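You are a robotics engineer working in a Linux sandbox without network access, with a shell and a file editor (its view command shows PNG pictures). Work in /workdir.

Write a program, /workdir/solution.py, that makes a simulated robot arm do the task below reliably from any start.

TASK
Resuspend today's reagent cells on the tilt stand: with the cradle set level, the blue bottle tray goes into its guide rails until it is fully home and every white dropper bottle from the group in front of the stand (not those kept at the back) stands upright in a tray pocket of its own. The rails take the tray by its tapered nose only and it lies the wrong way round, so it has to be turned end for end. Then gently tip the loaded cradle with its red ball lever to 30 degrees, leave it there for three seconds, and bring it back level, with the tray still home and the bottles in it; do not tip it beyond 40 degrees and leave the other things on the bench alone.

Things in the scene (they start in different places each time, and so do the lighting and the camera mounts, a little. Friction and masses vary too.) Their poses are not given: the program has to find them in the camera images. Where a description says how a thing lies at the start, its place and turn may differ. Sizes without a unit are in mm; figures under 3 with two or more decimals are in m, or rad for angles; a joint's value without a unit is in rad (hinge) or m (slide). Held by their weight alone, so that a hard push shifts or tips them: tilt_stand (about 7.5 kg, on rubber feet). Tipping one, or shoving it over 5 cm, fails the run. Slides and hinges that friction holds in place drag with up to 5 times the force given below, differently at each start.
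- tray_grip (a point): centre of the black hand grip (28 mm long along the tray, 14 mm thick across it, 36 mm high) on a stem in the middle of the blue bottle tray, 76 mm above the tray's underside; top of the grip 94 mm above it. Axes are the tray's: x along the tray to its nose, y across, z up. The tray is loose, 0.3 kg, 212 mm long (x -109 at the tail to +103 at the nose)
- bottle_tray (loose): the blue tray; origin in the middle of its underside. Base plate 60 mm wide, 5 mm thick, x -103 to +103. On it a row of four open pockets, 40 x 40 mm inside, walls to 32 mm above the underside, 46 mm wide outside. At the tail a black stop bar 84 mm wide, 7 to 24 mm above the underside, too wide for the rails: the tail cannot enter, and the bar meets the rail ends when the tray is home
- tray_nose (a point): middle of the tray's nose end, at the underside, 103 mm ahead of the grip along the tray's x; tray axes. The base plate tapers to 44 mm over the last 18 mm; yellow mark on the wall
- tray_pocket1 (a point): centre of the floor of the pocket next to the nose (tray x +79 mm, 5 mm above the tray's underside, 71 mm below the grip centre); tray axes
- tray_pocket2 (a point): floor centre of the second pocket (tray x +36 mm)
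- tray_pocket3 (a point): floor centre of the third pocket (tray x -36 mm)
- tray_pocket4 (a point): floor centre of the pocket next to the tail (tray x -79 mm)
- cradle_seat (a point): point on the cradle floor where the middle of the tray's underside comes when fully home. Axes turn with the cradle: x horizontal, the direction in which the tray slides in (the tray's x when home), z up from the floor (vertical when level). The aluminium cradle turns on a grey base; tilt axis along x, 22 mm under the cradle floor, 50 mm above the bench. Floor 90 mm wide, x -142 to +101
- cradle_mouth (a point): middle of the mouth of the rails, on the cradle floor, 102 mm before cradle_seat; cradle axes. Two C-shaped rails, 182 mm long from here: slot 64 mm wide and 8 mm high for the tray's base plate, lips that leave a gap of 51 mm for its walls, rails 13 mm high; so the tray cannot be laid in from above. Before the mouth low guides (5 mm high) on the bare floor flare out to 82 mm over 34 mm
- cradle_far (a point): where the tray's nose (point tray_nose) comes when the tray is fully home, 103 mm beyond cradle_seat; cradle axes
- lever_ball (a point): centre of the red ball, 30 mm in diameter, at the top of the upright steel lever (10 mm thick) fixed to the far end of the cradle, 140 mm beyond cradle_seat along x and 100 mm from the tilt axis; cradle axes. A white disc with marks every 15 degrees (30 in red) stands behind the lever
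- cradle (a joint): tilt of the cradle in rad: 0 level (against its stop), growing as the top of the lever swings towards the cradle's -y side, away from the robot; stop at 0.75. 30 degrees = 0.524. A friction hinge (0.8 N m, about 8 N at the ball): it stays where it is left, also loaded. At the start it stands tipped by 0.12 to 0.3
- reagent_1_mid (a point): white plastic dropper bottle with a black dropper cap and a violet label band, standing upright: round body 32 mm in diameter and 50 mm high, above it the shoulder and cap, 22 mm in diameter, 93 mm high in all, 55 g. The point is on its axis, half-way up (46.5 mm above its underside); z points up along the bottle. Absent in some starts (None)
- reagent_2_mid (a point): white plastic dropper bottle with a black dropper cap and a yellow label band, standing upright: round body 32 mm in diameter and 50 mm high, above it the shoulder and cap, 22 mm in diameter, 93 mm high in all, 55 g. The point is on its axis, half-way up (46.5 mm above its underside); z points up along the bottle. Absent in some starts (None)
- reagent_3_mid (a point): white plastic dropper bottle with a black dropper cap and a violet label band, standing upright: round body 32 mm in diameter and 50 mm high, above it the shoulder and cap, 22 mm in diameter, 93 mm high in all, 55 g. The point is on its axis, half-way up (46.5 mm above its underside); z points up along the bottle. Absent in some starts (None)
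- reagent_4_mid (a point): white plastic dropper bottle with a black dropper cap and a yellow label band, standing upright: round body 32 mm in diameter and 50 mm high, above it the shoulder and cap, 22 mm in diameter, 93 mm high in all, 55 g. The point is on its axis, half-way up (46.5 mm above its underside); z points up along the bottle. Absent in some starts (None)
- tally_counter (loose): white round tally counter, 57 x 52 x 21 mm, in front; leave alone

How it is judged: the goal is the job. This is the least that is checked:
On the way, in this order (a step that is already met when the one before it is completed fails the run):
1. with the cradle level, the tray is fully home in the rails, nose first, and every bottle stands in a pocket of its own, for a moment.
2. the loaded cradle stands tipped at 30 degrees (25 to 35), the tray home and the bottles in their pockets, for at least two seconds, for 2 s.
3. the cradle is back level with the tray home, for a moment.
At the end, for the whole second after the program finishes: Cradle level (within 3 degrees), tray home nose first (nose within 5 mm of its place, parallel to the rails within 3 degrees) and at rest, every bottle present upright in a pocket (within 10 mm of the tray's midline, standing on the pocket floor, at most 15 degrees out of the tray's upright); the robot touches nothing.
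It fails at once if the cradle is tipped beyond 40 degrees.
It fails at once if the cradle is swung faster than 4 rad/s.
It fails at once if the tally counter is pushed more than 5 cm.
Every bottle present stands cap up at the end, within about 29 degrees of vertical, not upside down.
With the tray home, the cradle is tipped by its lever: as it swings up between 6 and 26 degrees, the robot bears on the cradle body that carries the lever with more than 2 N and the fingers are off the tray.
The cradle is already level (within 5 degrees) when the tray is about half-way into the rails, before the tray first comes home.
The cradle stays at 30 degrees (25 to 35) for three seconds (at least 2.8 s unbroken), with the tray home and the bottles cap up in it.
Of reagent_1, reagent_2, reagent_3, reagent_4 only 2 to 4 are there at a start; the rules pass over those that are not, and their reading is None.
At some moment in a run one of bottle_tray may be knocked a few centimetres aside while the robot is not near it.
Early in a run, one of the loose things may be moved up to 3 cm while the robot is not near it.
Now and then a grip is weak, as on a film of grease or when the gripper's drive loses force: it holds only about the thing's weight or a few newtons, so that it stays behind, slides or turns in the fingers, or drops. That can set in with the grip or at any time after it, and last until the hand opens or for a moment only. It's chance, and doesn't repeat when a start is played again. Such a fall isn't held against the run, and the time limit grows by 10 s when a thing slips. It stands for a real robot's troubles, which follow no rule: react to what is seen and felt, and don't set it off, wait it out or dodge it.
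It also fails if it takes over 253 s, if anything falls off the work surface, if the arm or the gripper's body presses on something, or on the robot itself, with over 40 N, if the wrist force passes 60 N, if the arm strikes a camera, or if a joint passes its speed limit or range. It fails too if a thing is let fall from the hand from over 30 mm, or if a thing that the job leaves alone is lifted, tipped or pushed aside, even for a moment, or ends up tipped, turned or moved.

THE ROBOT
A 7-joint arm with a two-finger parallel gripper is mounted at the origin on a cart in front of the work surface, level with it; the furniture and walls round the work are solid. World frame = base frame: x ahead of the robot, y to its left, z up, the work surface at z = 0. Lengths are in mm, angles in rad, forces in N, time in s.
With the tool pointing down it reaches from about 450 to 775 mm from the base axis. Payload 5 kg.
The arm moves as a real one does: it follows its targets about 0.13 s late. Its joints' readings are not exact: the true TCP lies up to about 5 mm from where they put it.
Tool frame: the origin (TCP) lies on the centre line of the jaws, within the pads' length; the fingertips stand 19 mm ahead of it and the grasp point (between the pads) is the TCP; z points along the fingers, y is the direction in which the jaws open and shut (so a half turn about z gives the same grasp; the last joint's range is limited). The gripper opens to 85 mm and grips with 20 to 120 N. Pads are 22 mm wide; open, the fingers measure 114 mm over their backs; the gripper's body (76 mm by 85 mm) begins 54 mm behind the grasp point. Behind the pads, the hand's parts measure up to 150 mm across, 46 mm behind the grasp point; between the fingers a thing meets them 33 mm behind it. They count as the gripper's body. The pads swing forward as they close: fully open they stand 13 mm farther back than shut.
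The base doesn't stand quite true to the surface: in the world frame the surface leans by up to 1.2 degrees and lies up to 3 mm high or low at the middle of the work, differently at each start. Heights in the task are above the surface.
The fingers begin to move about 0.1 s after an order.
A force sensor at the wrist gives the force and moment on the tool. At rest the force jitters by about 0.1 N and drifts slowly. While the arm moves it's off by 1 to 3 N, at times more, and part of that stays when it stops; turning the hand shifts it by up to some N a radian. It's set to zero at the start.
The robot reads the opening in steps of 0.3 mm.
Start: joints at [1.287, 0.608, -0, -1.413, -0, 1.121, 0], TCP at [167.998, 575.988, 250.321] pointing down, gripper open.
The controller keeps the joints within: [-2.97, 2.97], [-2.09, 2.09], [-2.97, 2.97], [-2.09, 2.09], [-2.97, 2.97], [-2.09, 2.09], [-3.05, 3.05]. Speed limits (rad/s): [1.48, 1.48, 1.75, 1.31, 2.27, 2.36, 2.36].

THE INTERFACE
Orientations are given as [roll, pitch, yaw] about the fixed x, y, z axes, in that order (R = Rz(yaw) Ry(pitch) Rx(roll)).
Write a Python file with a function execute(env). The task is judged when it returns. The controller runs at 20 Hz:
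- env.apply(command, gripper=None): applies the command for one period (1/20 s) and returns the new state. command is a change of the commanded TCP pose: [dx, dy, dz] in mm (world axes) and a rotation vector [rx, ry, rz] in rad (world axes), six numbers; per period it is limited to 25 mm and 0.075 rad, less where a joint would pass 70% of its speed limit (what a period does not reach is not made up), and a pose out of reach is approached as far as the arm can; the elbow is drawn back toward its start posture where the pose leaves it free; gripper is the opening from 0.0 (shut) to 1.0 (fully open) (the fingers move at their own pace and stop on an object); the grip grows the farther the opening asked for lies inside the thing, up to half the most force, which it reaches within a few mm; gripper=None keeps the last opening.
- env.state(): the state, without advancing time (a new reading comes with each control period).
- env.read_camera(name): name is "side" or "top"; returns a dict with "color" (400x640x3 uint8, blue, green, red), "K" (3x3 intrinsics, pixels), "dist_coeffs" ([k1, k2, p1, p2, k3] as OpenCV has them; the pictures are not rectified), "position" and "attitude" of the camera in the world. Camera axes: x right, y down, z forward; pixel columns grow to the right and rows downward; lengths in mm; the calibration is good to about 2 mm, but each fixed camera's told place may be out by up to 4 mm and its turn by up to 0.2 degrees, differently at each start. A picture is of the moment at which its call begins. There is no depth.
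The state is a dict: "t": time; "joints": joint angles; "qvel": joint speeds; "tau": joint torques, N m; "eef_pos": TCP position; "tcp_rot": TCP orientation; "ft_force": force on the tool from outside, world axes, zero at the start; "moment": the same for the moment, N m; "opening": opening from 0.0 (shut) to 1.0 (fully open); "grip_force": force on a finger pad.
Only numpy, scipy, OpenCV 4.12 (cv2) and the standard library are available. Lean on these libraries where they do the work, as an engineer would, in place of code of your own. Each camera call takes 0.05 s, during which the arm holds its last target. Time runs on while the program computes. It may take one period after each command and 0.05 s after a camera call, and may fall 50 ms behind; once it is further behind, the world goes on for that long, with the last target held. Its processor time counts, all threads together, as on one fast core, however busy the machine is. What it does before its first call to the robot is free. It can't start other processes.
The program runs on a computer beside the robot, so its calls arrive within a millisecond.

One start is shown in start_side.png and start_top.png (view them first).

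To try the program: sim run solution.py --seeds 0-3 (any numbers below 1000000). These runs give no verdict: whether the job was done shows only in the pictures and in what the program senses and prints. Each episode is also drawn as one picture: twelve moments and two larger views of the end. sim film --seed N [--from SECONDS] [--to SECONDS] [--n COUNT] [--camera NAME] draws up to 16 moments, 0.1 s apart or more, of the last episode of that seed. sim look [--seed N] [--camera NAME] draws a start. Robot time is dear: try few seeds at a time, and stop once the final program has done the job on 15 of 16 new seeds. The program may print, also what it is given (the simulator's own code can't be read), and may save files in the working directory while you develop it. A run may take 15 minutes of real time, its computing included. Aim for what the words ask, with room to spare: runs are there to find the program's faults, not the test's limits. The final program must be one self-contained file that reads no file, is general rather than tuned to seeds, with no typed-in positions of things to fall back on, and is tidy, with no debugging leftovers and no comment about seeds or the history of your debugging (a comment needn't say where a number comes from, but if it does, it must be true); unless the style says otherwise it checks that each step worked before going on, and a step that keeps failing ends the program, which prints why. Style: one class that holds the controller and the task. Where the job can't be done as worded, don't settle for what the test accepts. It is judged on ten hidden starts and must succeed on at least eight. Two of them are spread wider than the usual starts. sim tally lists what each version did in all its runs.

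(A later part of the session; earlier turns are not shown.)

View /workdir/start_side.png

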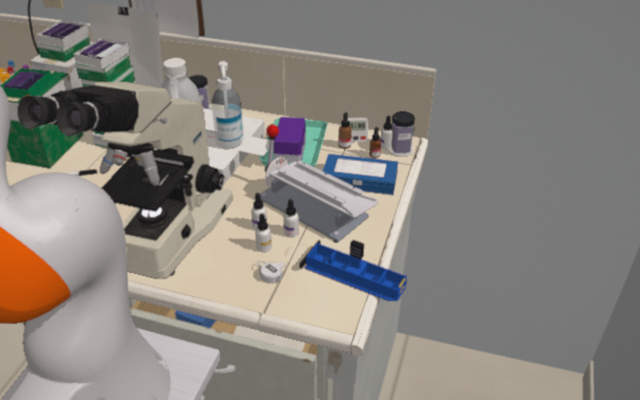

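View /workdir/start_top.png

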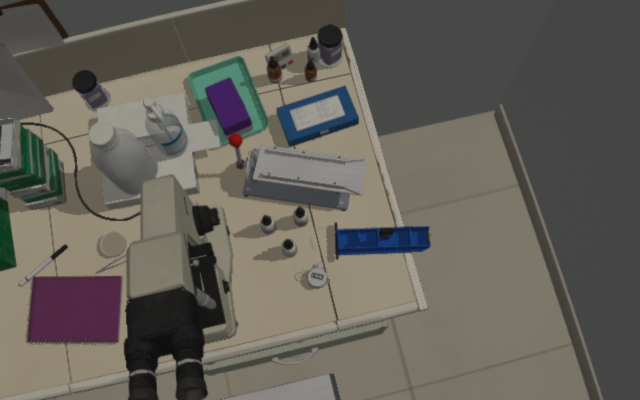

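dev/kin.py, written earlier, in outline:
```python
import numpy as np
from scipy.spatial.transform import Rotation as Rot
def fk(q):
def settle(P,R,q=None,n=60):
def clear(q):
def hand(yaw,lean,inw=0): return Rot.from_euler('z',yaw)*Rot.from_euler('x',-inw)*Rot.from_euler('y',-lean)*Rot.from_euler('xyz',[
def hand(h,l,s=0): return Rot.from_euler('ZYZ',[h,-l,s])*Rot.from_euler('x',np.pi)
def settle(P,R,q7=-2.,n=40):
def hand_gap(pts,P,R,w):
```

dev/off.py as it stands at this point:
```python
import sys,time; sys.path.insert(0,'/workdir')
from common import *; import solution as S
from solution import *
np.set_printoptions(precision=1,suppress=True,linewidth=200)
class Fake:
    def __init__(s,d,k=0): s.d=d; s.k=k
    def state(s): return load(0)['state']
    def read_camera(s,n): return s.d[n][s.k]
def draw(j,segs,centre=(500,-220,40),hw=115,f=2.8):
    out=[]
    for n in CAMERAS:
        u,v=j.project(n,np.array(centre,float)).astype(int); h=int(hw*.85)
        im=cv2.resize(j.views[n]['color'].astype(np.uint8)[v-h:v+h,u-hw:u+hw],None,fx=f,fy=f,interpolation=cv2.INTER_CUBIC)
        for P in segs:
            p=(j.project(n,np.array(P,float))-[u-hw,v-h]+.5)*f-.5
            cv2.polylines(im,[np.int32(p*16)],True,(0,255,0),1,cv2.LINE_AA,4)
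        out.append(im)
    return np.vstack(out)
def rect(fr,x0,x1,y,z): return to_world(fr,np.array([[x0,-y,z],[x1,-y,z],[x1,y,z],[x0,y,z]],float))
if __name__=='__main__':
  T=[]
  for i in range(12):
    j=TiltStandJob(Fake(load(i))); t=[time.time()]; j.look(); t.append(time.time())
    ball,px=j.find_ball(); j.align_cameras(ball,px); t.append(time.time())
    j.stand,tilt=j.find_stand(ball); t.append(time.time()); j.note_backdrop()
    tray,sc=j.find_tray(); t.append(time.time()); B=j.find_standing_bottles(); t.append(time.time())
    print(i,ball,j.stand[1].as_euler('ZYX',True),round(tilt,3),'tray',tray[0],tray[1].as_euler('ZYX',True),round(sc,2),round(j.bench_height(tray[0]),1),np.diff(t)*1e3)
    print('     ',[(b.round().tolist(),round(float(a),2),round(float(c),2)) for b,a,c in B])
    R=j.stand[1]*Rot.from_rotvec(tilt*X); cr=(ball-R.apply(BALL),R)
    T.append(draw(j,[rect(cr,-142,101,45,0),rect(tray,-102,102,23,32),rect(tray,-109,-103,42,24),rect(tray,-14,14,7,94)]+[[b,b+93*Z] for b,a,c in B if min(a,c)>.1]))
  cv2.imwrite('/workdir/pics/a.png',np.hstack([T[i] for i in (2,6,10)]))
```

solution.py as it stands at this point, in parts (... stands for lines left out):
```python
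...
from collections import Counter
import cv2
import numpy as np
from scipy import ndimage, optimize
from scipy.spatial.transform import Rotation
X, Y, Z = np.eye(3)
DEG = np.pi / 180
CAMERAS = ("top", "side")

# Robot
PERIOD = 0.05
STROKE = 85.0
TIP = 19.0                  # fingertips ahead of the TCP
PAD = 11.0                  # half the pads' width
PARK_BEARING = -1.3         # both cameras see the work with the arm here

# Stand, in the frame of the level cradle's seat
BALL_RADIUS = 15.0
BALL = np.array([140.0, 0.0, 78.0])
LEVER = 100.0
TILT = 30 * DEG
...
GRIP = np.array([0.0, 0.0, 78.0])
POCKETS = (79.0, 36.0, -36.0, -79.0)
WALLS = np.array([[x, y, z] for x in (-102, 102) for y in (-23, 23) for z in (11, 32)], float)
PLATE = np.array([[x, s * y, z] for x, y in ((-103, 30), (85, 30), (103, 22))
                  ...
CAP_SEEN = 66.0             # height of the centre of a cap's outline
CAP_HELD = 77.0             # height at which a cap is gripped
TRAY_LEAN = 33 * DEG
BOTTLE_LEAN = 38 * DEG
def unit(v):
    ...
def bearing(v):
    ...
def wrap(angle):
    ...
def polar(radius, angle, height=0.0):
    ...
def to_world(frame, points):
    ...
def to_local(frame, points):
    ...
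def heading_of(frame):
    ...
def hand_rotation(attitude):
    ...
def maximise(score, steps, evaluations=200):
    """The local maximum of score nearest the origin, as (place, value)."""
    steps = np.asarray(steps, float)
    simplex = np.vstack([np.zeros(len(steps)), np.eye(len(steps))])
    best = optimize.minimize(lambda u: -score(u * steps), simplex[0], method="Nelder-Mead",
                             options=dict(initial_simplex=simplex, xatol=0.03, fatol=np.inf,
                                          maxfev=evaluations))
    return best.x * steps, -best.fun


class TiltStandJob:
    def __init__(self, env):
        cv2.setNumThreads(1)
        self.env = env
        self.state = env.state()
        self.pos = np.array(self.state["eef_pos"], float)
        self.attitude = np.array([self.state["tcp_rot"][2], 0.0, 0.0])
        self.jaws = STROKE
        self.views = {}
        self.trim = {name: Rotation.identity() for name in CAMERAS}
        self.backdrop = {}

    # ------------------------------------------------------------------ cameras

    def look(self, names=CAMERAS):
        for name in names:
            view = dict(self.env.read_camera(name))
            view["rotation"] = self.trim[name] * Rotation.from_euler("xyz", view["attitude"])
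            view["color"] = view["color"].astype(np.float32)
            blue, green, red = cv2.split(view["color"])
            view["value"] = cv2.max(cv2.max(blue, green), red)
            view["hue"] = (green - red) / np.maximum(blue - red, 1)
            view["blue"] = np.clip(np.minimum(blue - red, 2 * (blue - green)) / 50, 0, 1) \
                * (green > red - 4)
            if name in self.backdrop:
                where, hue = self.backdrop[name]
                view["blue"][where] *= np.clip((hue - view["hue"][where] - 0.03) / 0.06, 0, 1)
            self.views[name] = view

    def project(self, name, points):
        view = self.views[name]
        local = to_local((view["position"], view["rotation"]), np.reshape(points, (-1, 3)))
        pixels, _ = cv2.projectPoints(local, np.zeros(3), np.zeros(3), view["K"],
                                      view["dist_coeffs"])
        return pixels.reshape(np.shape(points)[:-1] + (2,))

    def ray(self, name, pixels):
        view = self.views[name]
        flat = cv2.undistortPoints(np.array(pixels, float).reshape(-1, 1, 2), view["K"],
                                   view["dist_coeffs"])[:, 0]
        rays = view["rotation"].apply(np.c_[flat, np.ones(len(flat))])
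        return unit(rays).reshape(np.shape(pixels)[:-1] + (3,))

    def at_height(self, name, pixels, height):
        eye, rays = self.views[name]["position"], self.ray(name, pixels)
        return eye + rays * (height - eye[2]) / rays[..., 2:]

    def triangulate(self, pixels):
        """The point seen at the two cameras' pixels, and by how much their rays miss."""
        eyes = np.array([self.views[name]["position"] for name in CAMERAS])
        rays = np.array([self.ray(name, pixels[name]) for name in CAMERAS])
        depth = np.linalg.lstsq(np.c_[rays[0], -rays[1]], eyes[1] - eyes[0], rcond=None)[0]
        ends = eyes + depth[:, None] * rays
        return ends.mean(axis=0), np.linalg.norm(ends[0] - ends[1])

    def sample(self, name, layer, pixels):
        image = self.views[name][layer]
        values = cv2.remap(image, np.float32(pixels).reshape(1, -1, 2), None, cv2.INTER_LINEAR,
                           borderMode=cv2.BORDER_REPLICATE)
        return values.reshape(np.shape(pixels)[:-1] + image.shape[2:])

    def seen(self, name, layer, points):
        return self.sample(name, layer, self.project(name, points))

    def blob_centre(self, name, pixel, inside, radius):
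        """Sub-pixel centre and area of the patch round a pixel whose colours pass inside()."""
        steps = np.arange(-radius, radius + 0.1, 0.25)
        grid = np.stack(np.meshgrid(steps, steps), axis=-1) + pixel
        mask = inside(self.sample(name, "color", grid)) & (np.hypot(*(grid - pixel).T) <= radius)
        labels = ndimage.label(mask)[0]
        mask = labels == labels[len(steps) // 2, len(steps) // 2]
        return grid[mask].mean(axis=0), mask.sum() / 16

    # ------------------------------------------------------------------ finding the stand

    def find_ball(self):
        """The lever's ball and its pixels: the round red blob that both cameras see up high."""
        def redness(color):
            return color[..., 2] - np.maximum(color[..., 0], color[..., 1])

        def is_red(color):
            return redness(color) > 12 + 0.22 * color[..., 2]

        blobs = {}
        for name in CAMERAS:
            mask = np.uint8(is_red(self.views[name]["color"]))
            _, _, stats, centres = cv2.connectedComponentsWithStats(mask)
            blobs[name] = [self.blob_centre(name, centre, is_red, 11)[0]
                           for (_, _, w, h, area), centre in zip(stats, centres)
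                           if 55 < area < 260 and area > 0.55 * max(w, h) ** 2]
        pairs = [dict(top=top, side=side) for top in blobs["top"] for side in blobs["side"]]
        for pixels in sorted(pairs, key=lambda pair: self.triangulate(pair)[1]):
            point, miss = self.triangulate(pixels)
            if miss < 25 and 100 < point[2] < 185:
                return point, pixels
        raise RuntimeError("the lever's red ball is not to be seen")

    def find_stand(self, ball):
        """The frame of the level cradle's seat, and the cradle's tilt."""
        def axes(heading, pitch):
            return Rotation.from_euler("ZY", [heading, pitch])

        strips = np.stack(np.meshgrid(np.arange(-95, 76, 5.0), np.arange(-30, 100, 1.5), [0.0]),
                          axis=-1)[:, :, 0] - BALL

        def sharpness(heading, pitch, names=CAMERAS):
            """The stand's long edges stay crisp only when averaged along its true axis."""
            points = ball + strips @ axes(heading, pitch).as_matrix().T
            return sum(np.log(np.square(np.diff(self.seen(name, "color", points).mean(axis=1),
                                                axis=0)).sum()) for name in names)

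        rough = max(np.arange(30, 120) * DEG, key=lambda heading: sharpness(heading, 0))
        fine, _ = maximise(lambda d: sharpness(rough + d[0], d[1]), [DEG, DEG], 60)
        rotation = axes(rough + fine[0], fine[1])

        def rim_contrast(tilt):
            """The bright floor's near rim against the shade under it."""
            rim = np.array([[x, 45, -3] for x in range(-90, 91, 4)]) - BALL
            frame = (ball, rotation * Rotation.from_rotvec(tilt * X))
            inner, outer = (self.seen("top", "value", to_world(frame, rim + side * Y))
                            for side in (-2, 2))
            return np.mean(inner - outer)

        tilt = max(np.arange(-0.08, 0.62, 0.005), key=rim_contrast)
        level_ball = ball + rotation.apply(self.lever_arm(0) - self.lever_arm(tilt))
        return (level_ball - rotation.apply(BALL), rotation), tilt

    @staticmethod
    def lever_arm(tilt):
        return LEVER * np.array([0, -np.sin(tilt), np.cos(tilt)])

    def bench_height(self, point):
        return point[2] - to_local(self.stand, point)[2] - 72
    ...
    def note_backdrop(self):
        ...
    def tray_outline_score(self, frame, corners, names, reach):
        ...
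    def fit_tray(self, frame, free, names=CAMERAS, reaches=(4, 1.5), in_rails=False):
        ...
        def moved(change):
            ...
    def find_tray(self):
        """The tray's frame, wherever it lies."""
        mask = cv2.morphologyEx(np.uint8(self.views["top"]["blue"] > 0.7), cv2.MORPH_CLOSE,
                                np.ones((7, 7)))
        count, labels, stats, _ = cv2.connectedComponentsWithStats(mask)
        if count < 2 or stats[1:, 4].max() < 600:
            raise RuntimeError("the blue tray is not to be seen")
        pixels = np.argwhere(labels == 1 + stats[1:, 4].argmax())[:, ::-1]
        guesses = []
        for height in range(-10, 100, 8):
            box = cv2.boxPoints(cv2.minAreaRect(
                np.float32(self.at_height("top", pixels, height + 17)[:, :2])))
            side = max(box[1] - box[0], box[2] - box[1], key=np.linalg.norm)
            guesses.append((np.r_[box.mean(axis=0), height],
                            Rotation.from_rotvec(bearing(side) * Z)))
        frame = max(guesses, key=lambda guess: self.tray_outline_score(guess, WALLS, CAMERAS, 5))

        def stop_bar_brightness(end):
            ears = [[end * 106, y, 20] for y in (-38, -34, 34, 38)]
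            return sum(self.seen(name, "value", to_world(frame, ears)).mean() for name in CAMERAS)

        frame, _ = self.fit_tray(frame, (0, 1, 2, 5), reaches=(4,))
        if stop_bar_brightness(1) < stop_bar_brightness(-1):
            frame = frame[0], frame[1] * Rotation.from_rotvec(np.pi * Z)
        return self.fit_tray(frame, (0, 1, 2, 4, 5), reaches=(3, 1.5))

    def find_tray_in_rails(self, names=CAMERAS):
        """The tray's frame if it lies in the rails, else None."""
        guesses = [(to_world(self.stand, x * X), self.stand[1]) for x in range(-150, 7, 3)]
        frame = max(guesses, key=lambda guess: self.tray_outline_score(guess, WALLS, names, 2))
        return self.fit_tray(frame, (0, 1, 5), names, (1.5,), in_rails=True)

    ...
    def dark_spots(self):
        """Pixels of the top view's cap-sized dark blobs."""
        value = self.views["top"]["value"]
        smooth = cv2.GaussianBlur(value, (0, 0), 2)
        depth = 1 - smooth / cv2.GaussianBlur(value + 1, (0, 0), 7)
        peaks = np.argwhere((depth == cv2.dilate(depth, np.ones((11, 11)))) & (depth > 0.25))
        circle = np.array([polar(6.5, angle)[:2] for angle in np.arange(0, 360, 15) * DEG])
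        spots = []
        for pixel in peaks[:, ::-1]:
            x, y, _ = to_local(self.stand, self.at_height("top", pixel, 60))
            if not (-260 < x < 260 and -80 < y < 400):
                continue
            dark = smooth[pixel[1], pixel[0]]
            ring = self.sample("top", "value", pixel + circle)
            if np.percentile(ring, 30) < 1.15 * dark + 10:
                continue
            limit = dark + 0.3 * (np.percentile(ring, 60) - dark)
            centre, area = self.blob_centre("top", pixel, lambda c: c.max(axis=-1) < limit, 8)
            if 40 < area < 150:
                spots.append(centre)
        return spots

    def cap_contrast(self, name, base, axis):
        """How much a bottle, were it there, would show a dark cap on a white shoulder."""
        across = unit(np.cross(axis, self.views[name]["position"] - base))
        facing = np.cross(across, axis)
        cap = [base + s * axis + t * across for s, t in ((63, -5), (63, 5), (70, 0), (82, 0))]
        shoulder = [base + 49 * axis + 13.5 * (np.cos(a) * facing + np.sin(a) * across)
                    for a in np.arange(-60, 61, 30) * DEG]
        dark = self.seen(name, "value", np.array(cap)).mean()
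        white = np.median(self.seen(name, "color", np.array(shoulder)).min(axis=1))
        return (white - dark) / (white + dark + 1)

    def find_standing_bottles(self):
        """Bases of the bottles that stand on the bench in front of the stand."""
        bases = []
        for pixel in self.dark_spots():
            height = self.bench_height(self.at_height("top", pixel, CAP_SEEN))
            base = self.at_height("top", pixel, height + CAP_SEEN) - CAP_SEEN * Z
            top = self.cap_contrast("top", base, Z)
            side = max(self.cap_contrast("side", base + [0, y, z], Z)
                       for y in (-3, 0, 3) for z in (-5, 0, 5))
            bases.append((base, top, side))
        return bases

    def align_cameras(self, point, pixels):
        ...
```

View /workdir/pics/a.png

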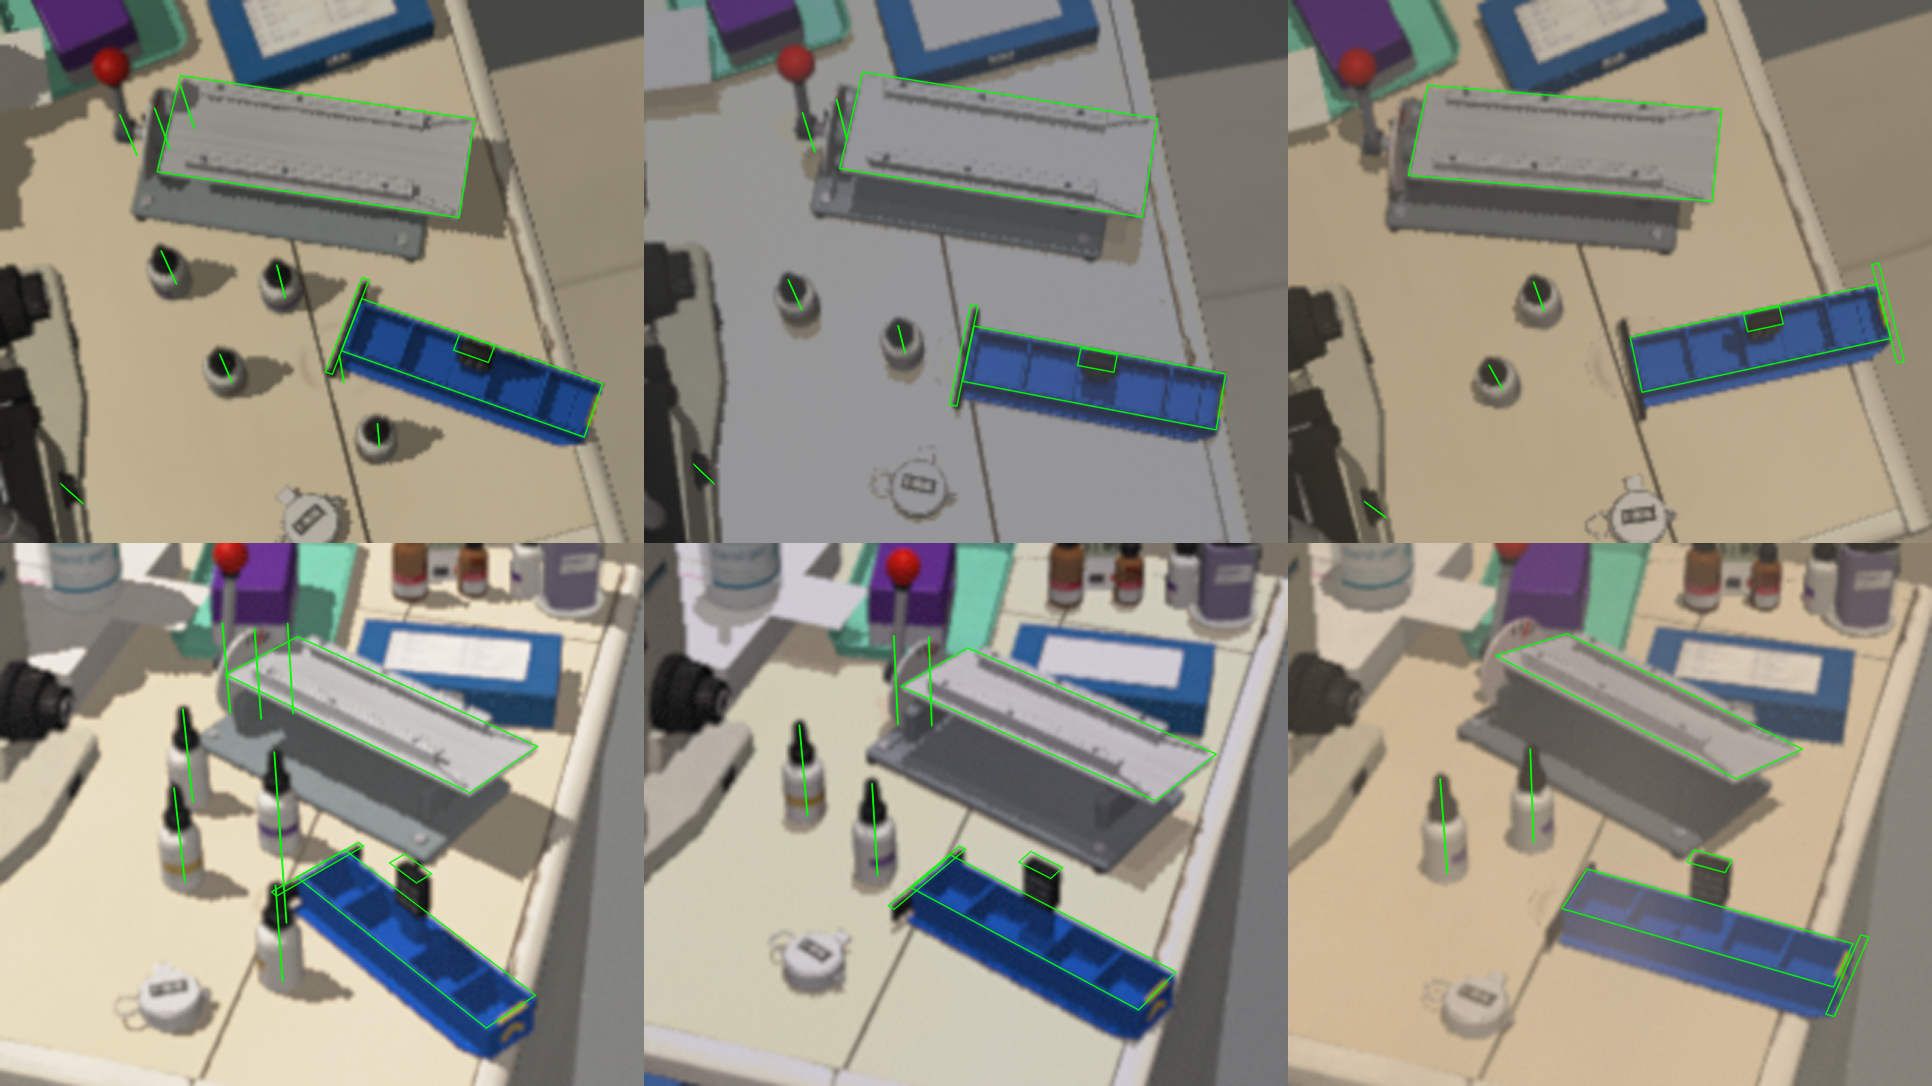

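```bash
cd /workdir; python3 - <<'E'
s=open('solution.py').read()
def cut(a,b,new):
    global s
    i=s.index(a); j=s.index(b,i) if b else len(s); s=s[:i]+new+s[j:]
cut('PARK_BEARING','# Stand,','''HAND = 280.3                # wrist to TCP
JOINT_AXES = np.array([Z, Y, Z, -Y, Z, Y, Z])
LINKS = (360, 0, 420, 0, 400, 0, HAND)
JOINT_LIMITS = np.array([2.97, 2.09, 2.97, 2.09, 2.97, 2.09, 3.05])
PARK_BEARING = -1.3         # both cameras see the work with the arm here

# Room that the arm leaves to the microscope
EYEPIECE_ZONE = np.array([[159.0, 38.0, 457.0], [319.0, 50.0, 387.0]])
LEFT_LIMIT = -5.0
CROSSING = (500.0, 520.0)   # radius and height at which the hand passes over it

''')
cut('    def find_stand','    @staticmethod','''    def find_stand(self, ball):
        """The frame of the level cradle's seat, and the cradle's tilt."""
        def axes(heading):
            return Rotation.from_euler("ZY", [heading, self.pitch])

        strips = np.stack(np.meshgrid(np.arange(-95, 76, 4.0), np.arange(-30, 90, 1.5), [0.0]),
                          axis=-1)[:, :, 0] - BALL

        def sharpness(heading):
            """The stand's long edges stay crisp only when averaged along its true axis."""
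            colors = self.seen("top", "color", ball + strips @ axes(heading).as_matrix().T)
            return np.square(np.diff(colors.mean(axis=1), axis=0)).sum()

        rough = max(np.arange(30, 120, 1.5) * DEG, key=sharpness)
        near = np.linspace(-2, 2, 17) * DEG
        curve = np.polyfit(near, [np.log(sharpness(rough + turn)) for turn in near], 2)
        rotation = axes(rough + np.clip(-curve[1] / (2 * curve[0]), near[0], near[-1]))
        rim = np.array([[x, 45, -3] for x in range(-90, 91, 4)]) - BALL

        def rim_contrast(tilt):
            """The bright floor's near rim against the shade under it."""
            frame = (ball, rotation * Rotation.from_rotvec(tilt * X))
            inner, outer = (self.seen("top", "value", to_world(frame, rim + side * Y))
                            for side in (-2, 2))
            return np.mean(inner - outer)

        tilt = max(np.arange(-0.08, 0.62, 0.005), key=rim_contrast)
        level_ball = ball + rotation.apply(self.lever_arm(0) - self.lever_arm(tilt))
        return (level_ball - rotation.apply(BALL), rotation), tilt

''')
cut('        def stop_bar_brightness','        return self.fit_tray(frame, (0, 1, 2, 4, 5)','''        def stop_bar_contrast(end):
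            """How much darker than their surroundings the bar's ears would be at this end."""
            lines = [to_world(frame, [[end * x, y, 18] for x in range(94, 119, 2)])
                     for y in (-38, -34, 36, 39)]
            value = self.seen("top", "value", np.array(lines))
            return np.mean(value[:, [0, -1]].min(axis=1) - value[:, 3:-3].min(axis=1))

        frame, _ = self.fit_tray(frame, (0, 1, 2, 5), reaches=(4,))
        if stop_bar_contrast(1) > stop_bar_contrast(-1):
            frame = frame[0], frame[1] * Rotation.from_rotvec(np.pi * Z)
''')
s=s.replace('''        return self.fit_tray(frame, (0, 1, 2, 4, 5), reaches=(3, 1.5))''','''        return self.fit_tray(frame, (0, 1, 2, 4, 5), reaches=(3, 1.5))[0]''')
s=s.replace('''        return self.fit_tray(frame, (0, 1, 5), names, (1.5,), in_rails=True)''','''        free = (0, 1, 2, 5) if names == CAMERAS else (0, 2)
        frame, score = self.fit_tray(frame, free, names, (1.5,), in_rails=True)
        _, y, z = to_local(self.stand, frame[0])
        skew = wrap(heading_of(frame) - heading_of(self.stand))
        return frame if score > 0.3 and max(abs(y), abs(z)) < 8 and abs(skew) < 5 * DEG else None''')
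s=s.replace("        self.backdrop = {}\n","""        self.backdrop = {}
        self.rest_joints = np.array(self.state["joints"], float)
        self.stand = None
        self.pitch = 0.0
        self.tries = Counter()
""")
cut('        circle = np.array([polar(6.5','    def cap_contrast','''        circle = np.array([polar(1, angle)[:2] for angle in np.arange(0, 360, 15) * DEG])
        spots = []
        for pixel, point in zip(peaks[:, ::-1], self.at_height("top", peaks[:, ::-1], 60)):
            x, y, _ = to_local(self.stand, point)
            if point[1] > LEFT_LIMIT - 10 or x < -300 or not -80 < y < 400:
                continue
            dark = smooth[pixel[1], pixel[0]]
            inner, outer = (self.sample("top", "value", pixel + r * circle) for r in (3, 6.5))
            span = np.percentile(outer, 60) - dark
            if span < 0.3 * dark or np.percentile(inner, 90) > dark + 0.45 * span:
                continue
            centre, area = self.blob_centre(
                "top", pixel, lambda color: color.max(axis=-1) < dark + 0.3 * span, 7.5)
            if area > 40:
                spots.append(centre)
        return spots

''')
s=s.replace('''            bases.append((base, top, side))
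''','''            if top > 0.22 and side > 0.12 and to_local(self.stand, base)[1] > 70:
                bases.append(base)
''')
s+='''
    def filled_pockets(self, tray):
        """The pockets in which a bottle's cap is seen upright."""
        play = [[x, y, 5] for x in (-4, 0, 4) for y in (-4, 0, 4)]
        return [pocket for pocket in POCKETS
                if max(min(self.cap_contrast(name, base, Z) for name in CAMERAS)
                       for base in to_world(tray, play + pocket * X)) > 0.12]

    # ------------------------------------------------------------------ models of arm and hand

    def posture(self, pos, attitude):
        """The joints at which the controller comes to rest with the hand at a pose."""
        goal = hand_rotation(attitude) * Rotation.from_rotvec(np.pi * Z)
        joints = np.array([bearing(pos) - 0.2, 0.7, 0.2, -1.35, 0.3, 1.2,
                           bearing(pos) - attitude[0] - attitude[2]])
        for _ in range(20):
            turn, point, axes, origins = np.eye(3), np.zeros(3), [], []
            turns = Rotation.from_rotvec(JOINT_AXES * joints[:, None]).as_matrix()
            for axis, link, own in zip(JOINT_AXES, LINKS, turns):
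                axes.append(turn @ axis)
                origins.append(point)
                turn = turn @ own
                point = point + link * turn[:, 2]
            jacobian = np.c_[np.cross(axes, point - origins) / 1000, axes].T
            error = np.r_[(pos - point) / 1000, (goal * Rotation.from_matrix(turn.T)).as_rotvec()]
            pull = 0.6 * np.r_[0, (self.rest_joints - joints)[1:6], 0]
            inverse = np.linalg.pinv(jacobian)
            joints += np.clip(inverse @ error, -0.4, 0.4) + pull - inverse @ jacobian @ pull
        return joints

    @staticmethod
    def eyepiece_gap(joints):
        """Room between the upper arm, which bulges to the left, and the eyepieces."""
        along = np.linspace(40, 420, 60)
        arm = np.c_[0 * along, np.interp(along, [40, 200], [54, 0]), along]
        arm = to_world((LINKS[0] * Z, Rotation.from_euler("ZY", joints[:2])), arm)
        distance = np.linalg.norm(arm[:, None] - np.linspace(*EYEPIECE_ZONE, 16), axis=2)
        return (distance - np.linspace(83, 98, 16)).min()

    def arm_room(self, pos, attitude):
        """The eyepiece gap at a pose, or less if a joint would be near its limit."""
        joints = self.posture(pos, attitude)
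        return min(self.eyepiece_gap(joints), 400 * (JOINT_LIMITS - np.abs(joints)).min())

    @staticmethod
    def hand_room(pos, attitude, jaws, points):
        """Room between the hand, taken as a few boxes, and the given points."""
        local = to_local((pos, hand_rotation(attitude)), points)[:, None]
        local[..., :2] = np.abs(local[..., :2])
        half = jaws / 2
        low = np.array([[0, half, -19], [0, half, -40], [0, 0, -60], [0, 0, -95], [0, 0, -200]])
        high = np.array([[PAD, half + 15, TIP], [19, half + 24, -17], [19, half + 33, -28],
                         [19, 65, -50], [38, 43, -54]])
        return np.linalg.norm(local - np.clip(local, low, high), axis=2).min()

    # ------------------------------------------------------------------ moving and feeling

    @property
    def force(self):
        return np.array(self.state["ft_force"], float)

    @property
    def opening(self):
        return STROKE * self.state["opening"]

    @property
    def hand(self):
        return self.pos.copy(), hand_rotation(self.attitude)

    def step(self, pos, attitude=None):
        attitude = self.attitude if attitude is None else np.array(attitude, float)
        turn = hand_rotation(attitude) * hand_rotation(self.attitude).inv()
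        self.state = self.env.apply(np.r_[pos - self.pos, turn.as_rotvec()],
                                    gripper=self.jaws / STROKE)
        self.pos, self.attitude = np.array(pos, float), attitude

    def wait(self, seconds):
        for _ in range(round(seconds / PERIOD)):
            self.step(self.pos)

    def settle(self):
        """Let the arm catch up, and make up whatever the controller's speed limits cut off."""
        for _ in range(12):
            for _ in range(8):
                self.step(self.pos)
                actual = Rotation.from_euler("xyz", self.state["tcp_rot"])
                error = np.r_[self.pos - self.state["eef_pos"],
                              (self.hand[1] * actual.inv()).as_rotvec()]
                size = max(np.linalg.norm(error[:3]), HAND * np.linalg.norm(error[3:]))
                if size < 0.8:
                    return
            if np.linalg.norm(self.force) > 12:
                return
            self.state = self.env.apply(error * min(1, 6 / size))
        raise RuntimeError(f"the arm cannot reach {self.pos.round()}")

    def move(self, pos, attitude=None, speed=260.0, settle=True):
        """Move smoothly; long ways go round the base."""
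        start, first = self.pos, self.attitude
        last = first if attitude is None else np.array(attitude, float)
        wrists = [p - HAND * hand_rotation(a).apply(Z) - LINKS[0] * Z
                  for p, a in ((start, first), (pos, last))]
        distance = np.linalg.norm(pos - start)
        duration = max(distance / speed, np.sqrt(distance / 300), np.abs(last - first).max(),
                       np.linalg.norm(wrists[1] - wrists[0]) / 280,
                       np.ptp(np.linalg.norm(wrists, axis=1)) / 130)
        ends = np.array([[np.hypot(p[0], p[1]), bearing(p), p[2]] for p in (start, pos)])
        for u in np.linspace(0, 1, int(duration / PERIOD) + 2)[1:]:
            u = u * u * (3 - 2 * u)
            self.step(polar(*(ends[0] + u * (ends[1] - ends[0]))), first + u * (last - first))
        if settle:
            self.settle()

    def rise(self, height, **options):
        if self.pos[2] < height:
            self.move(np.r_[self.pos[:2], height], **options)

    def set_jaws(self, width, yielding=False):
        """Move the fingers until they rest; a yielding hand centres itself on what they meet."""
        self.jaws = width
        zero, across, widths = self.force, self.hand[1].apply(Y), []
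        while len(widths) < 8 or (np.ptp(widths[-4:]) > 0.4 and len(widths) < 50):
            self.step(self.pos + yielding * across * self.give((self.force - zero) @ across))
            widths.append(self.opening)

    @staticmethod
    def give(force, slack=1.0):
        """How far the hand yields to a force in one period."""
        return np.clip(0.01 * (force - np.clip(force, -slack, slack)), -0.3, 0.3)

    def touch(self, direction, reach, speed=9.0, threshold=2.5):
        """Advance until something is felt; the TCP's place there, or None."""
        zero = self.force
        steps = int(reach / (speed * PERIOD))
        for count in range(steps + 4):
            self.step(self.pos + (count < steps) * speed * PERIOD * direction)
            if (zero - self.force) @ direction > threshold:
                contact = np.array(self.state["eef_pos"], float)
                self.step(contact - 0.3 * direction)
                self.wait(0.2)
                return contact
        return None

    def cross_over(self):
        """From the start pose over the microscope to the side where the work is."""
        self.move(polar(CROSSING[0], bearing(self.pos), CROSSING[1]), settle=False)
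        self.move(polar(CROSSING[0], -0.6, CROSSING[1]), (0.6, 0, 0), settle=False)
        self.move(polar(580, -0.55, 300), (0.6, 40 * DEG, 0), settle=False)

    def park(self):
        """Take the arm out of the cameras' way and look."""
        self.rise(215, settle=False)
        self.move(polar(620, PARK_BEARING + 0.2, 260), (PARK_BEARING + 1.7, 25 * DEG, 0))
        self.look()

    # ------------------------------------------------------------------ the lever

    def ball_at(self, tilt):
        return to_world(self.stand, BALL + self.lever_arm(tilt) - self.lever_arm(0))

    def lever_attitude(self):
        """The least lean that keeps the arm off the eyepieces; the spin clears the bottles."""
        for lean in np.arange(42, 56, 2) * DEG:
            attitude = (bearing(self.ball_at(0)) + 45 * DEG, lean, 15 * DEG)
            if self.arm_room(self.ball_at(TILT), attitude) > 20:
                break
        return attitude

    def calibrate(self, ball, pixels):
        """Feel the ball from three sides and bring the cameras into line with the arm."""
        attitude = self.lever_attitude()
        up, across, ahead = hand_rotation(attitude).as_matrix().T

        def feel(direction, standoff):
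            contact = self.touch(direction, 30)
            if contact is None:
                raise RuntimeError("the lever's ball is not felt where it is seen")
            return ball + direction * ((contact - ball) @ direction + standoff + BALL_RADIUS)

        self.jaws = 58
        self.move(ball + 60 * Z, attitude, settle=False)
        self.move(ball, speed=70)
        ball = feel(-across, -2 * BALL_RADIUS + 2 * BALL_RADIUS - self.opening / 2)
        self.move(ball - 47 * ahead, speed=70, settle=False)
        self.set_jaws(0)
        ball = feel(ahead, TIP)
        self.move(ball - 42 * ahead + 39 * up, settle=False)
        self.move(ball - 6 * ahead + 39 * up)
        ball = feel(-up, PAD)
        self.move(self.pos + 15 * up, settle=False)
        self.align_cameras(ball, pixels)
        return ball

    def take_lever(self, tilt):
        attitude = self.lever_attitude()
        pos = self.ball_at(tilt) - hand_rotation(attitude).apply([-1, 0, 9])
        self.jaws = 42
        self.move(pos + 55 * Z, attitude)
        self.move(pos, speed=60)
        self.lever_zero = self.force
        self.set_jaws(2 * BALL_RADIUS - 1.5, yielding=True)

    def release_lever(self):
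        self.set_jaws(40)
        self.rise(self.pos[2] + 60, speed=90, settle=False)

    def swing(self, tilt, goal):
        """Carry the ball along its arc, to the goal or to the cradle's stop."""
        sense, start, drags = np.sign(goal - tilt), tilt, []
        while sense * (goal - tilt) > 1e-6:
            rate = np.clip(min(abs(tilt - start), tilt - 0.05, abs(goal - tilt)) * 3, 0.06, 0.2)
            after = tilt + sense * min(rate * PERIOD, abs(goal - tilt))
            advance = self.ball_at(after) - self.ball_at(tilt)
            load = self.force - self.lever_zero
            drags.append(-load @ unit(advance))
            self.step(self.pos + advance + self.give(load + drags[-1] * unit(advance)))
            tilt = after
            stopped = tilt < 0.06 and start - tilt > 0.05 and drags[-1] > drags[-8] + 4
            if stopped or np.linalg.norm(load) > 50:
                break
        for _ in range(10):
            self.step(self.pos + self.give(self.force - self.lever_zero))
        return tilt

    def level_cradle(self, tilt):
        self.take_lever(tilt)
        self.swing(tilt, -0.07)
        self.release_lever()

    def tip_cradle(self):
        self.take_lever(0)
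        tilt = self.swing(0, TILT + 0.01)
        self.wait(3.0)
        self.swing(tilt, -0.05)
        self.release_lever()

    def feel_pitch(self):
        """Touch the cradle's floor before the mouth, to learn how the bench leans."""
        spot, lean = -125 * X, 25 * DEG
        attitude = (heading_of(self.stand), lean, 0)
        corner = hand_rotation(attitude).apply([-PAD, 0, TIP])
        pos = to_world(self.stand, spot) - corner
        self.jaws = 0
        self.move(pos + 70 * Z, attitude, settle=False)
        self.move(pos + 9 * Z, speed=90)
        contact = self.touch(-Z, 20)
        if contact is None:
            raise RuntimeError("the cradle's floor is not felt where it is seen")
        self.pitch += (contact[2] - pos[2]) / (BALL[0] - spot[0])

    # ------------------------------------------------------------------ the tray

    def tray_yaw(self, tray):
        """The tray's heading, on the turn that the last joint can reach."""
        return bearing(tray[0]) + wrap(heading_of(tray) - bearing(tray[0]))

    def holds(self, width):
        return abs(self.opening - width) < 4

    def grip_tray(self, tray, lean):
        """Grip the tray where it was seen; False if it is there no longer."""
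        pos = to_world(tray, GRIP)
        self.jaws = 50
        self.move(np.r_[pos[:2], max(pos[2] + 60, 190)], (self.tray_yaw(tray), lean, 0),
                  settle=False)
        self.move(pos + 48 * Z)
        self.look(["side"])
        now, score = self.fit_tray(tray, (0, 1, 5), ["side"])
        if score < 0.3 or np.linalg.norm(now[0] - tray[0]) > 6:
            return False
        self.move(pos, speed=70)
        self.set_jaws(0, yielding=True)
        return self.holds(14)

    def turn_tray(self, tray):
        """Lift the gripped tray over its neighbours, turn it end for end and set it down."""
        rest = self.pos
        self.move(rest + 112 * Z, speed=130, settle=False)
        if not self.holds(14):
            return None
        self.move(self.pos, self.attitude + [np.pi, 0, 0], settle=False)
        if not self.holds(14):
            return None
        self.move(rest + 22 * Z, speed=130)
        self.touch(-Z, 26, speed=12, threshold=4)
        self.set_jaws(34)
        self.move(rest, self.attitude + [0, TRAY_LEAN, 0])
        self.look(["side"])
        turned = tray[0], Rotation.from_rotvec(self.attitude[0] * Z)
        now, score = self.fit_tray(turned, (0, 1, 5), ["side"])
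        if score < 0.3 or np.linalg.norm(now[0] - tray[0]) > 8:
            return None
        self.set_jaws(0, yielding=True)
        return now if self.holds(14) else None

    def insert_tray(self, tray):
        wrong_way = np.cos(heading_of(tray) - heading_of(self.stand)) < 0
        if not self.grip_tray(tray, 0 if wrong_way else TRAY_LEAN):
            return
        if wrong_way:
            tray = self.turn_tray(tray)
            if tray is None:
                return
        held = GRIP + X * to_local(tray, self.pos)[0]
        start = to_world(self.stand, held - 208 * X)
        self.rise(self.pos[2] + 112, speed=130, settle=False)
        if not self.holds(14):
            return
        self.move(np.r_[start[:2], self.pos[2]], (heading_of(self.stand), TRAY_LEAN, 0), speed=150,
                  settle=False)
        self.move(start + 9 * Z)
        self.look(["side"])
        zero = self.force
        if self.touch(-Z, 15, threshold=2) is None:
            return
        self.move(self.pos + 0.5 * Z)
        forward = self.stand[1].apply(X)
        for _ in range(300):
            depth = to_local(self.stand, self.pos)[0] - held[0]
            load = self.stand[1].apply(self.force - zero, inverse=True)
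            if depth > -45 or load[0] < -15 or not self.holds(14):
                break
            speed = np.interp(np.linalg.norm(load), [3, 10], [20 if depth < -175 else 45, 6])
            self.step(self.pos + speed * PERIOD * forward
                      + self.stand[1].apply(2 * self.give(load * [0, 1, 1], 1.5)))
        self.wait(0.15)

    def push_tray_home(self, tray):
        """Push on the stop bar with shut fingers until it meets the rails."""
        attitude = (heading_of(self.stand), 25 * DEG, 0)
        corner = hand_rotation(attitude).apply([PAD, 0, TIP])
        forward = self.stand[1].apply(X)
        depth = to_local(self.stand, tray[0])[0]
        start = to_world(self.stand, [depth - 119, 0, 16]) - corner
        self.jaws = 0
        self.move(np.r_[start[:2], 215], attitude, settle=False)
        self.move(start, speed=120)
        if depth < -5:
            self.touch(forward, 5 - depth, speed=25, threshold=10)
        self.contact = self.touch(forward, 20, threshold=10)
        self.move(self.pos - 8 * forward, settle=False)

    # ------------------------------------------------------------------ the bottles

    def obstacles(self, bases):
        """Points on the given bottles, on the cradle's rim and on the lever."""
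        outline = np.array([polar(r, a, z) for r, z in ((16, 25), (16, 50), (11, 72), (11, 93))
                            for a in np.arange(0, 360, 30) * DEG])
        stand = [[x, 45, 0] for x in range(-142, 102, 10)] + [BALL + BALL_RADIUS * Y]
        return np.vstack([to_world(self.stand, stand)] + [base + outline for base in bases])

    def plan_placing(self, pos, skew):
        """The hand's attitude over a pocket: the least lean that leaves the arm room."""
        for lean in np.arange(34, 50, 2) * DEG:
            attitude = (heading_of(self.stand) - skew, lean, 0)
            if self.arm_room(pos, attitude) > 20:
                break
        return attitude

    def plan_picking(self, bases, placed, lean):
        """The bottle to take next and the hand's attitude, with most room for hand and arm."""
        options = []
        for index, base in enumerate(bases):
            others = self.obstacles(bases[:index] + bases[index + 1:] + placed)
            for turn in np.arange(55, 116, 10):
                attitude = (bearing(base) + turn * DEG, lean, 0)
                room = min(self.hand_room(base + CAP_HELD * Z, attitude, 44, others), 18)
                options.append((room - 0.03 * abs(turn - 82) - 0.002 * base[1], base, attitude))
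        best = (-np.inf, None, None)
        for merit, base, attitude in sorted(options, key=lambda option: -option[0]):
            if merit <= best[0]:
                break
            merit -= max(0, 18 - self.arm_room(base + CAP_HELD * Z, attitude))
            if merit > best[0]:
                best = merit, base, attitude
        return best[1:]

    def load_bottle(self, tray, bases, filled):
        free = [pocket for pocket in POCKETS if pocket not in filled]
        pocket = free[-len(bases):][0]
        floor = np.array([pocket, 0, 5])
        placing = self.plan_placing(to_world(tray, floor) + CAP_HELD * Z,
                                    18 * DEG if pocket == POCKETS[0] else 0)
        placed = [to_world(tray, [x, 0, 5]) for x in filled]
        base, picking = self.plan_picking(bases, placed, placing[1])
        self.jaws = 44
        self.move(np.r_[base[:2], 200], picking, settle=False)
        self.move(base + CAP_HELD * Z, speed=110)
        self.set_jaws(10, yielding=True)
        if not self.holds(22):
            return
        self.place_bottle(tray, floor, placing)

    def place_bottle(self, tray, floor, attitude):
        over = to_world(tray, floor) + (CAP_HELD + 42) * Z
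        self.rise(over[2], speed=140, settle=False)
        if not self.holds(22):
            return
        self.move(over + tray[1].apply(60 * Y), attitude, speed=160, settle=False)
        self.look(["side"])
        self.move(over - 7 * Z, speed=90)
        if not self.holds(22):
            return
        self.contact = self.touch(-Z, 42, speed=16)
        self.set_jaws(36)

    # ------------------------------------------------------------------ the job

    def count(self, step, limit=4):
        self.tries[step] += 1
        if self.tries[step] > limit:
            raise RuntimeError(f"could not {step} in {limit} tries")

    def run(self):
        self.look()
        ball, pixels = self.find_ball()
        self.align_cameras(ball, pixels)
        self.stand, tilt = self.find_stand(ball)
        self.note_backdrop()
        self.cross_over()
        self.stand, tilt = self.find_stand(self.calibrate(ball, pixels))
        self.level_cradle(tilt)
        self.feel_pitch()
        self.park()
        ball, _ = self.find_ball()
        (_, axes), tilt = self.find_stand(ball)
        self.stand = ball - axes.apply(BALL), axes
        while True:
            tray = self.find_tray_in_rails()
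            bases = self.find_standing_bottles()
            if tray is None:
                self.count("put the tray into the rails", 2)
                self.insert_tray(self.find_tray())
                self.set_jaws(40)
            elif to_local(self.stand, tray[0])[0] < -3:
                self.count("push the tray home", 2)
                self.push_tray_home(tray)
            elif bases:
                self.count("load the bottles", 5)
                self.load_bottle(tray, bases, self.filled_pockets(tray))
            else:
                break
            self.park()
        self.tip_cradle()
        self.park()
        self.find_ball()
        self.filled_pockets(self.find_tray_in_rails())


def execute(env):
    try:
        TiltStandJob(env).run()
    except RuntimeError as reason:
        print(f"Stopped: {reason}")
'''
s=s.replace("-2 * BALL_RADIUS + 2 * BALL_RADIUS - self.opening / 2","-self.opening / 2")
open('solution.py','w').write(s)
E
cat > dev/tail.py <<'E'

# ---- development wrapper: logs calls, states and views
import pickle, traceback, functools
np.set_printoptions(precision=1,suppress=True,linewidth=200)
def _f(j,v):
    if isinstance(v,tuple) and len(v)==2 and isinstance(v[1],Rotation):
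        return f"F({v[0]} {v[1].as_euler('ZYX',True)} loc{to_local(j.stand,v[0]) if j.stand else ''})"
    if isinstance(v,(tuple,list)): return '('+', '.join(_f(j,x) for x in v)+')'
    if isinstance(v,dict): return '{}'
    if isinstance(v,(float,np.floating)): return f'{v:.3f}'
    return str(v)
class _Env:
    def __init__(s,e): s.e=e; s.log=[]; s.shots=[]; s.tag=''; s.j=None
    def state(s): return s.e.state()
    def apply(s,c,gripper=None):
        r=s.e.apply(c,gripper); s.log.append(dict(r,tag=s.tag,cmd=s.j.pos+c[:3],jaws=s.j.jaws)); return r
    def read_camera(s,n):
        r=s.e.read_camera(n); s.shots.append((s.j.state['t'],n,r)); return r
def execute(env):
    e=_Env(env); j=TiltStandJob(e); e.j=j; out=[]
    def wrapm(name):
        f=getattr(j,name)
        def g(*a,**k):
            old=e.tag; e.tag=name; n=len(e.log); t=j.state['t']
            try: r=f(*a,**k)
            finally: e.tag=old
            L=e.log[n:]; x=''
            if L: x=f" | Fmax {max(np.linalg.norm(l['ft_force']) for l in L):.0f} open {j.opening:.1f} grip {j.state['grip_force']:.0f}"
            if name=='touch' and r is not None: x+=f' loc{to_local(j.stand,r)}'
            out.append(f"{t:.1f}-{j.state['t']:.1f} {name} -> {_f(j,r)}{x}")
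            return r
        setattr(j,name,g)
    for n in dir(TiltStandJob):
        if n.startswith(('find_','plan_')) or n in 'touch calibrate swing take_lever lever_attitude feel_pitch grip_tray turn_tray insert_tray push_tray_home load_bottle filled_pockets slide_in lower_bottle felt_tilt tray_in_hand bottle_in_hand right_bottle set_tray_down level_cradle tip_cradle'.split(): wrapm(n)
    if 'HOOK' in globals(): HOOK(j)
    try: j.run(); out.append('END OK')
    except RuntimeError as r: out.append(f'STOPPED {r}')
    except Exception: out.append(traceback.format_exc())
    finally:
        k=int(abs(e.shots[0][2]['position'][0])*1000)%100000
        pickle.dump(dict(log=e.log,shots=e.shots,trim=j.trim,stand=j.stand,pitch=j.pitch,backdrop=j.backdrop),open(f'/workdir/data/r{k}.pkl','wb'))
        open(f'/workdir/data/r{k}.txt','w').write('\n'.join(out)+'\n')
        g=[(round(j.eyepiece_gap(l['joints']),1),round(l['t'],1),l['tag']) for l in e.log[::3] if l['joints'][0]<.5]
        print('id',k,'mingap',min(g),dict(j.tries))
        print('\n'.join(out if VERBOSE else out[-3:]))
E
cat > dev/go.sh <<'E'
#!/bin/bash
cd /workdir; (cat solution.py; echo "VERBOSE=${2:-1}"; cat dev/tail.py $3) > dev/trial.py; sim run dev/trial.py --seeds $1
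E
chmod +x dev/go.sh; cd dev; sed -i 's/tray,sc=j.find_tray()/tray=j.find_tray(); sc=0/; s/\[(b.round().tolist(),round(float(a),2),round(float(c),2)) for b,a,c in B\]/B/; s/for b,a,c in B if min(a,c)>.1/for b in B/' off.py; python3 off.py; python3 -c "
import sys; sys.path.insert(0,'..')
from solution import *; import kin
print((hand_rotation((.7,.5,.3))*kin.hand(.7,.5,.3).inv()).magnitude(), hand_rotation((1.2,.5,0)).as_matrix().T)"
```

```text
0 [666.3 -85.9 141.1] [72.2  0.   0. ] 0.29 tray [ 375.7 -314.3   -6.8] [-103.2    1.     0. ] 0 -4.7 [ 16.5   9.9  96.9 119.3  77.8]
      [array([ 459.4, -134.2,   -4.7]), array([431.6, -76.9,  -4.7])]
1 [647.5 -65.2 143.9] [78.4  0.   0. ] 0.16 tray [ 380.3 -333.7   -0.1] [-113.8   -1.8    0. ] 0 -4.8 [ 11.1   8.7 110.7 181.3 102.9]
      [array([ 503.9, -166.1,   -4.8]), array([507.8, -96.1,  -4.8]), array([ 432.4, -152.6,   -4.8]), array([432.7, -77.5,  -4.8])]
2 [669.4 -96.8 155.3] [66.2  0.   0. ] 0.135 tray [ 397.7 -314.5    1.3] [-124.7   -0.2   -0. ] 0 6.2 [  6.1   8.  102.8 138.8  90.2]
      [array([533. , -99.7,   6.2]), array([ 498.9, -184.1,    6.2]), array([ 440.9, -125.6,    6.2]), array([ 359. , -228.4,    6.2])]
3 [626.2 -83.6 151. ] [72.9  0.   0. ] 0.09 tray [ 371.5 -335.3   -6.4] [-121.6   -0.5    0. ] 0 1.4 [  6.6   8.4 103.8 129.9  87.8]
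      [array([ 482.7, -156.4,    1.4]), array([493.1, -86.6,   1.4]), array([471. , -92.7,   1.4]), array([ 417.4, -161.7,    1.4]), array([418. , -82.4,   1.4])]
4 [ 627.  -119.9  149.1] [76.5  0.   0. ] 0.215 tray [ 397.7 -350.     7.2] [-110.4   -0.1    0. ] 0 1.4 [  7.7   7.6 100.5 111.8  53. ]
      [array([ 471.8, -211.3,    1.4]), array([479.8, -59.1,   1.4]), array([ 409.3, -163.1,    1.4]), array([ 423.9, -100.2,    1.4])]
5 [ 612.2 -119.2  153.6] [76.5  0.   0. ] 0.2 tray [ 363.6 -346.7    1.8] [-118.7   -0.2    0. ] 0 5.6 [  5.1   5.8  76.5 102.1  97.3]
      [array([ 471.5, -146.2,    5.6]), array([ 454. , -209.5,    5.6]), array([ 411.1, -163.1,    5.6]), array([423.8, -59.4,   5.6])]
6 [ 657.3 -115.9  154.1] [70.3  0.   0. ] 0.15 tray [ 398.2 -304.8    7.3] [-111.5   -0.6    0. ] 0 5.3 [  8.7  11.2 119.4 130.4  54.4]
      [array([503.9, -81.6,   5.3]), array([ 452.9, -159.4,    5.3])]
7 [675.  -99.4 150.8] [66.2  0.   0. ] 0.295 tray [ 405.  -309.1   -2. ] [-101.1    1.3    0. ] 0 5.1 [  6.1   7.5 108.9 132.2  69.1]
      [array([ 492.3, -159.9,    5.1]), array([479.2, -56.4,   5.1]), array([ 417. , -152.8,    5.1]), array([422.3, -86.7,   5.1])]
8 [653.7 -91.  143.7] [76.2  0.   0. ] 0.255 tray [ 409.9 -338.1   -1.2] [-114.9   -1.1    0. ] 0 -3.1 [  6.3   7.2 101.8 135.9 106.2]
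      [array([ 490.9, -184.6,   -3.1]), array([482. , -86.3,  -3.1]), array([ 418.1, -168.3,   -3.1]), array([419.7, -76.9,  -3.1])]
9 [ 639.8 -106.2  136.8] [74.4  0.   0. ] 0.205 tray [ 387.9 -321.2   -8.5] [-115.5   -1.6    0. ] 0 -11.1 [  6.3   7.7 107.1 131.9 104.8]
      [array([518.4, -69.8, -11.1]), array([ 488.9, -176.6,  -11.1]), array([449.3, -51.3, -11.1])]
10 [690.  -77.  148.1] [66.6  0.   0. ] 0.27 tray [ 413.3 -316.6    2.8] [-95.8   0.8   0. ] 0 1.8 [  7.8   8.2 111.7 122.   56.2]
      [array([ 497.3, -157.4,    1.8]), array([ 444.9, -105.9,    1.8])]
11 [663.4 -95.8 156.7] [65.8  0.   0. ] 0.24 tray [ 364.5 -307.4   10.2] [-122.8   -1.9    0. ] 0 9.5 [  6.1   7.9  97.3 126.1  83.9]
      [array([ 519.5, -123.7,    9.5]), array([ 457.1, -182.1,    9.5]), array([ 404. , -138.3,    9.5])]
1.7211394469102782e-16 [[ 0.31799885  0.81794125  0.47942554]
 [ 0.93203909 -0.36235775  0.        ]
 [ 0.17372356  0.44684334 -0.87758256]]
```

```bash
cd /workdir; python3 - <<'E'
s=open('solution.py').read()
s=s.replace('''        bases = []
        for pixel in self.dark_spots():''','''        found = []
        for pixel in self.dark_spots():''')
s=s.replace('''                bases.append(base)
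        return bases''','''                found.append((top + side, base))
        found.sort(key=lambda item: -item[0])
        bases = []
        for contrast, base in found:
            if contrast > 0.55 * found[0][0] and all(np.linalg.norm(base - b) > 30 for b in bases):
                bases.append(base)
        return bases''')
open('solution.py','w').write(s)
E
dev/go.sh 1
```

```text
seed 1: ran (28.75 s)
  peaks (forces smoothed over 0.04 s; joint_speed as a share of its limit): {'wrist_N': 23.73, 'joint_speed': 0.58}
  printed:
    id 36806 mingap (np.float64(14.0), 6.9, 'calibrate') {}
    0.0-0.0 find_ball -> ([647.5 -65.2 144. ], {})
    0.0-0.0 find_stand -> (F([ 603.1 -199.    67.3] [78.4  0.   0. ] loc), 0.165)
    5.5-5.5 lever_attitude -> (0.688, 0.733, 0.262)
    7.8-9.7 touch -> [637.2 -56.8 141.7] | Fmax 7 open 57.9 grip 1 loc[146.1  -4.6  74.3]
    11.1-12.6 touch -> [629.1 -80.9 171.1] | Fmax 9 open -0.0 grip 0 loc[120.8  -1.6 103.8]
    13.6-14.8 touch -> [655.6 -48.8 170.2] | Fmax 8 open 0.0 grip 0 loc[157.7 -21.  102.9]
    5.5-15.1 calibrate -> [648.5 -63.3 149. ] | Fmax 9 open 0.0 grip 0
    15.1-15.1 find_stand -> (F([ 605.1 -197.3   72.2] [78.3  0.   0. ] loc[ 2.  -1.6  4.8]), 0.155)
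    15.1-15.1 lever_attitude -> (0.691, 0.733, 0.262)
    15.1-17.1 take_lever -> None | Fmax 12 open 28.7 grip 11
    17.1-20.2 swing -> -0.024 | Fmax 24 open 28.7 grip 12
    15.1-21.3 level_cradle -> None | Fmax 24 open 39.9 grip 0
    23.6-24.9 touch -> [ 580.3 -317.8   94.3] | Fmax 10 open 0.0 grip 0 loc[-123.1   -0.    22.1]
    21.3-24.9 feel_pitch -> None | Fmax 10 open 0.0 grip 0
    STOPPED the lever's red ball is not to be seen
seed 1 drawn, picture: /workdir/pics/film_16_1.png
1 run
```

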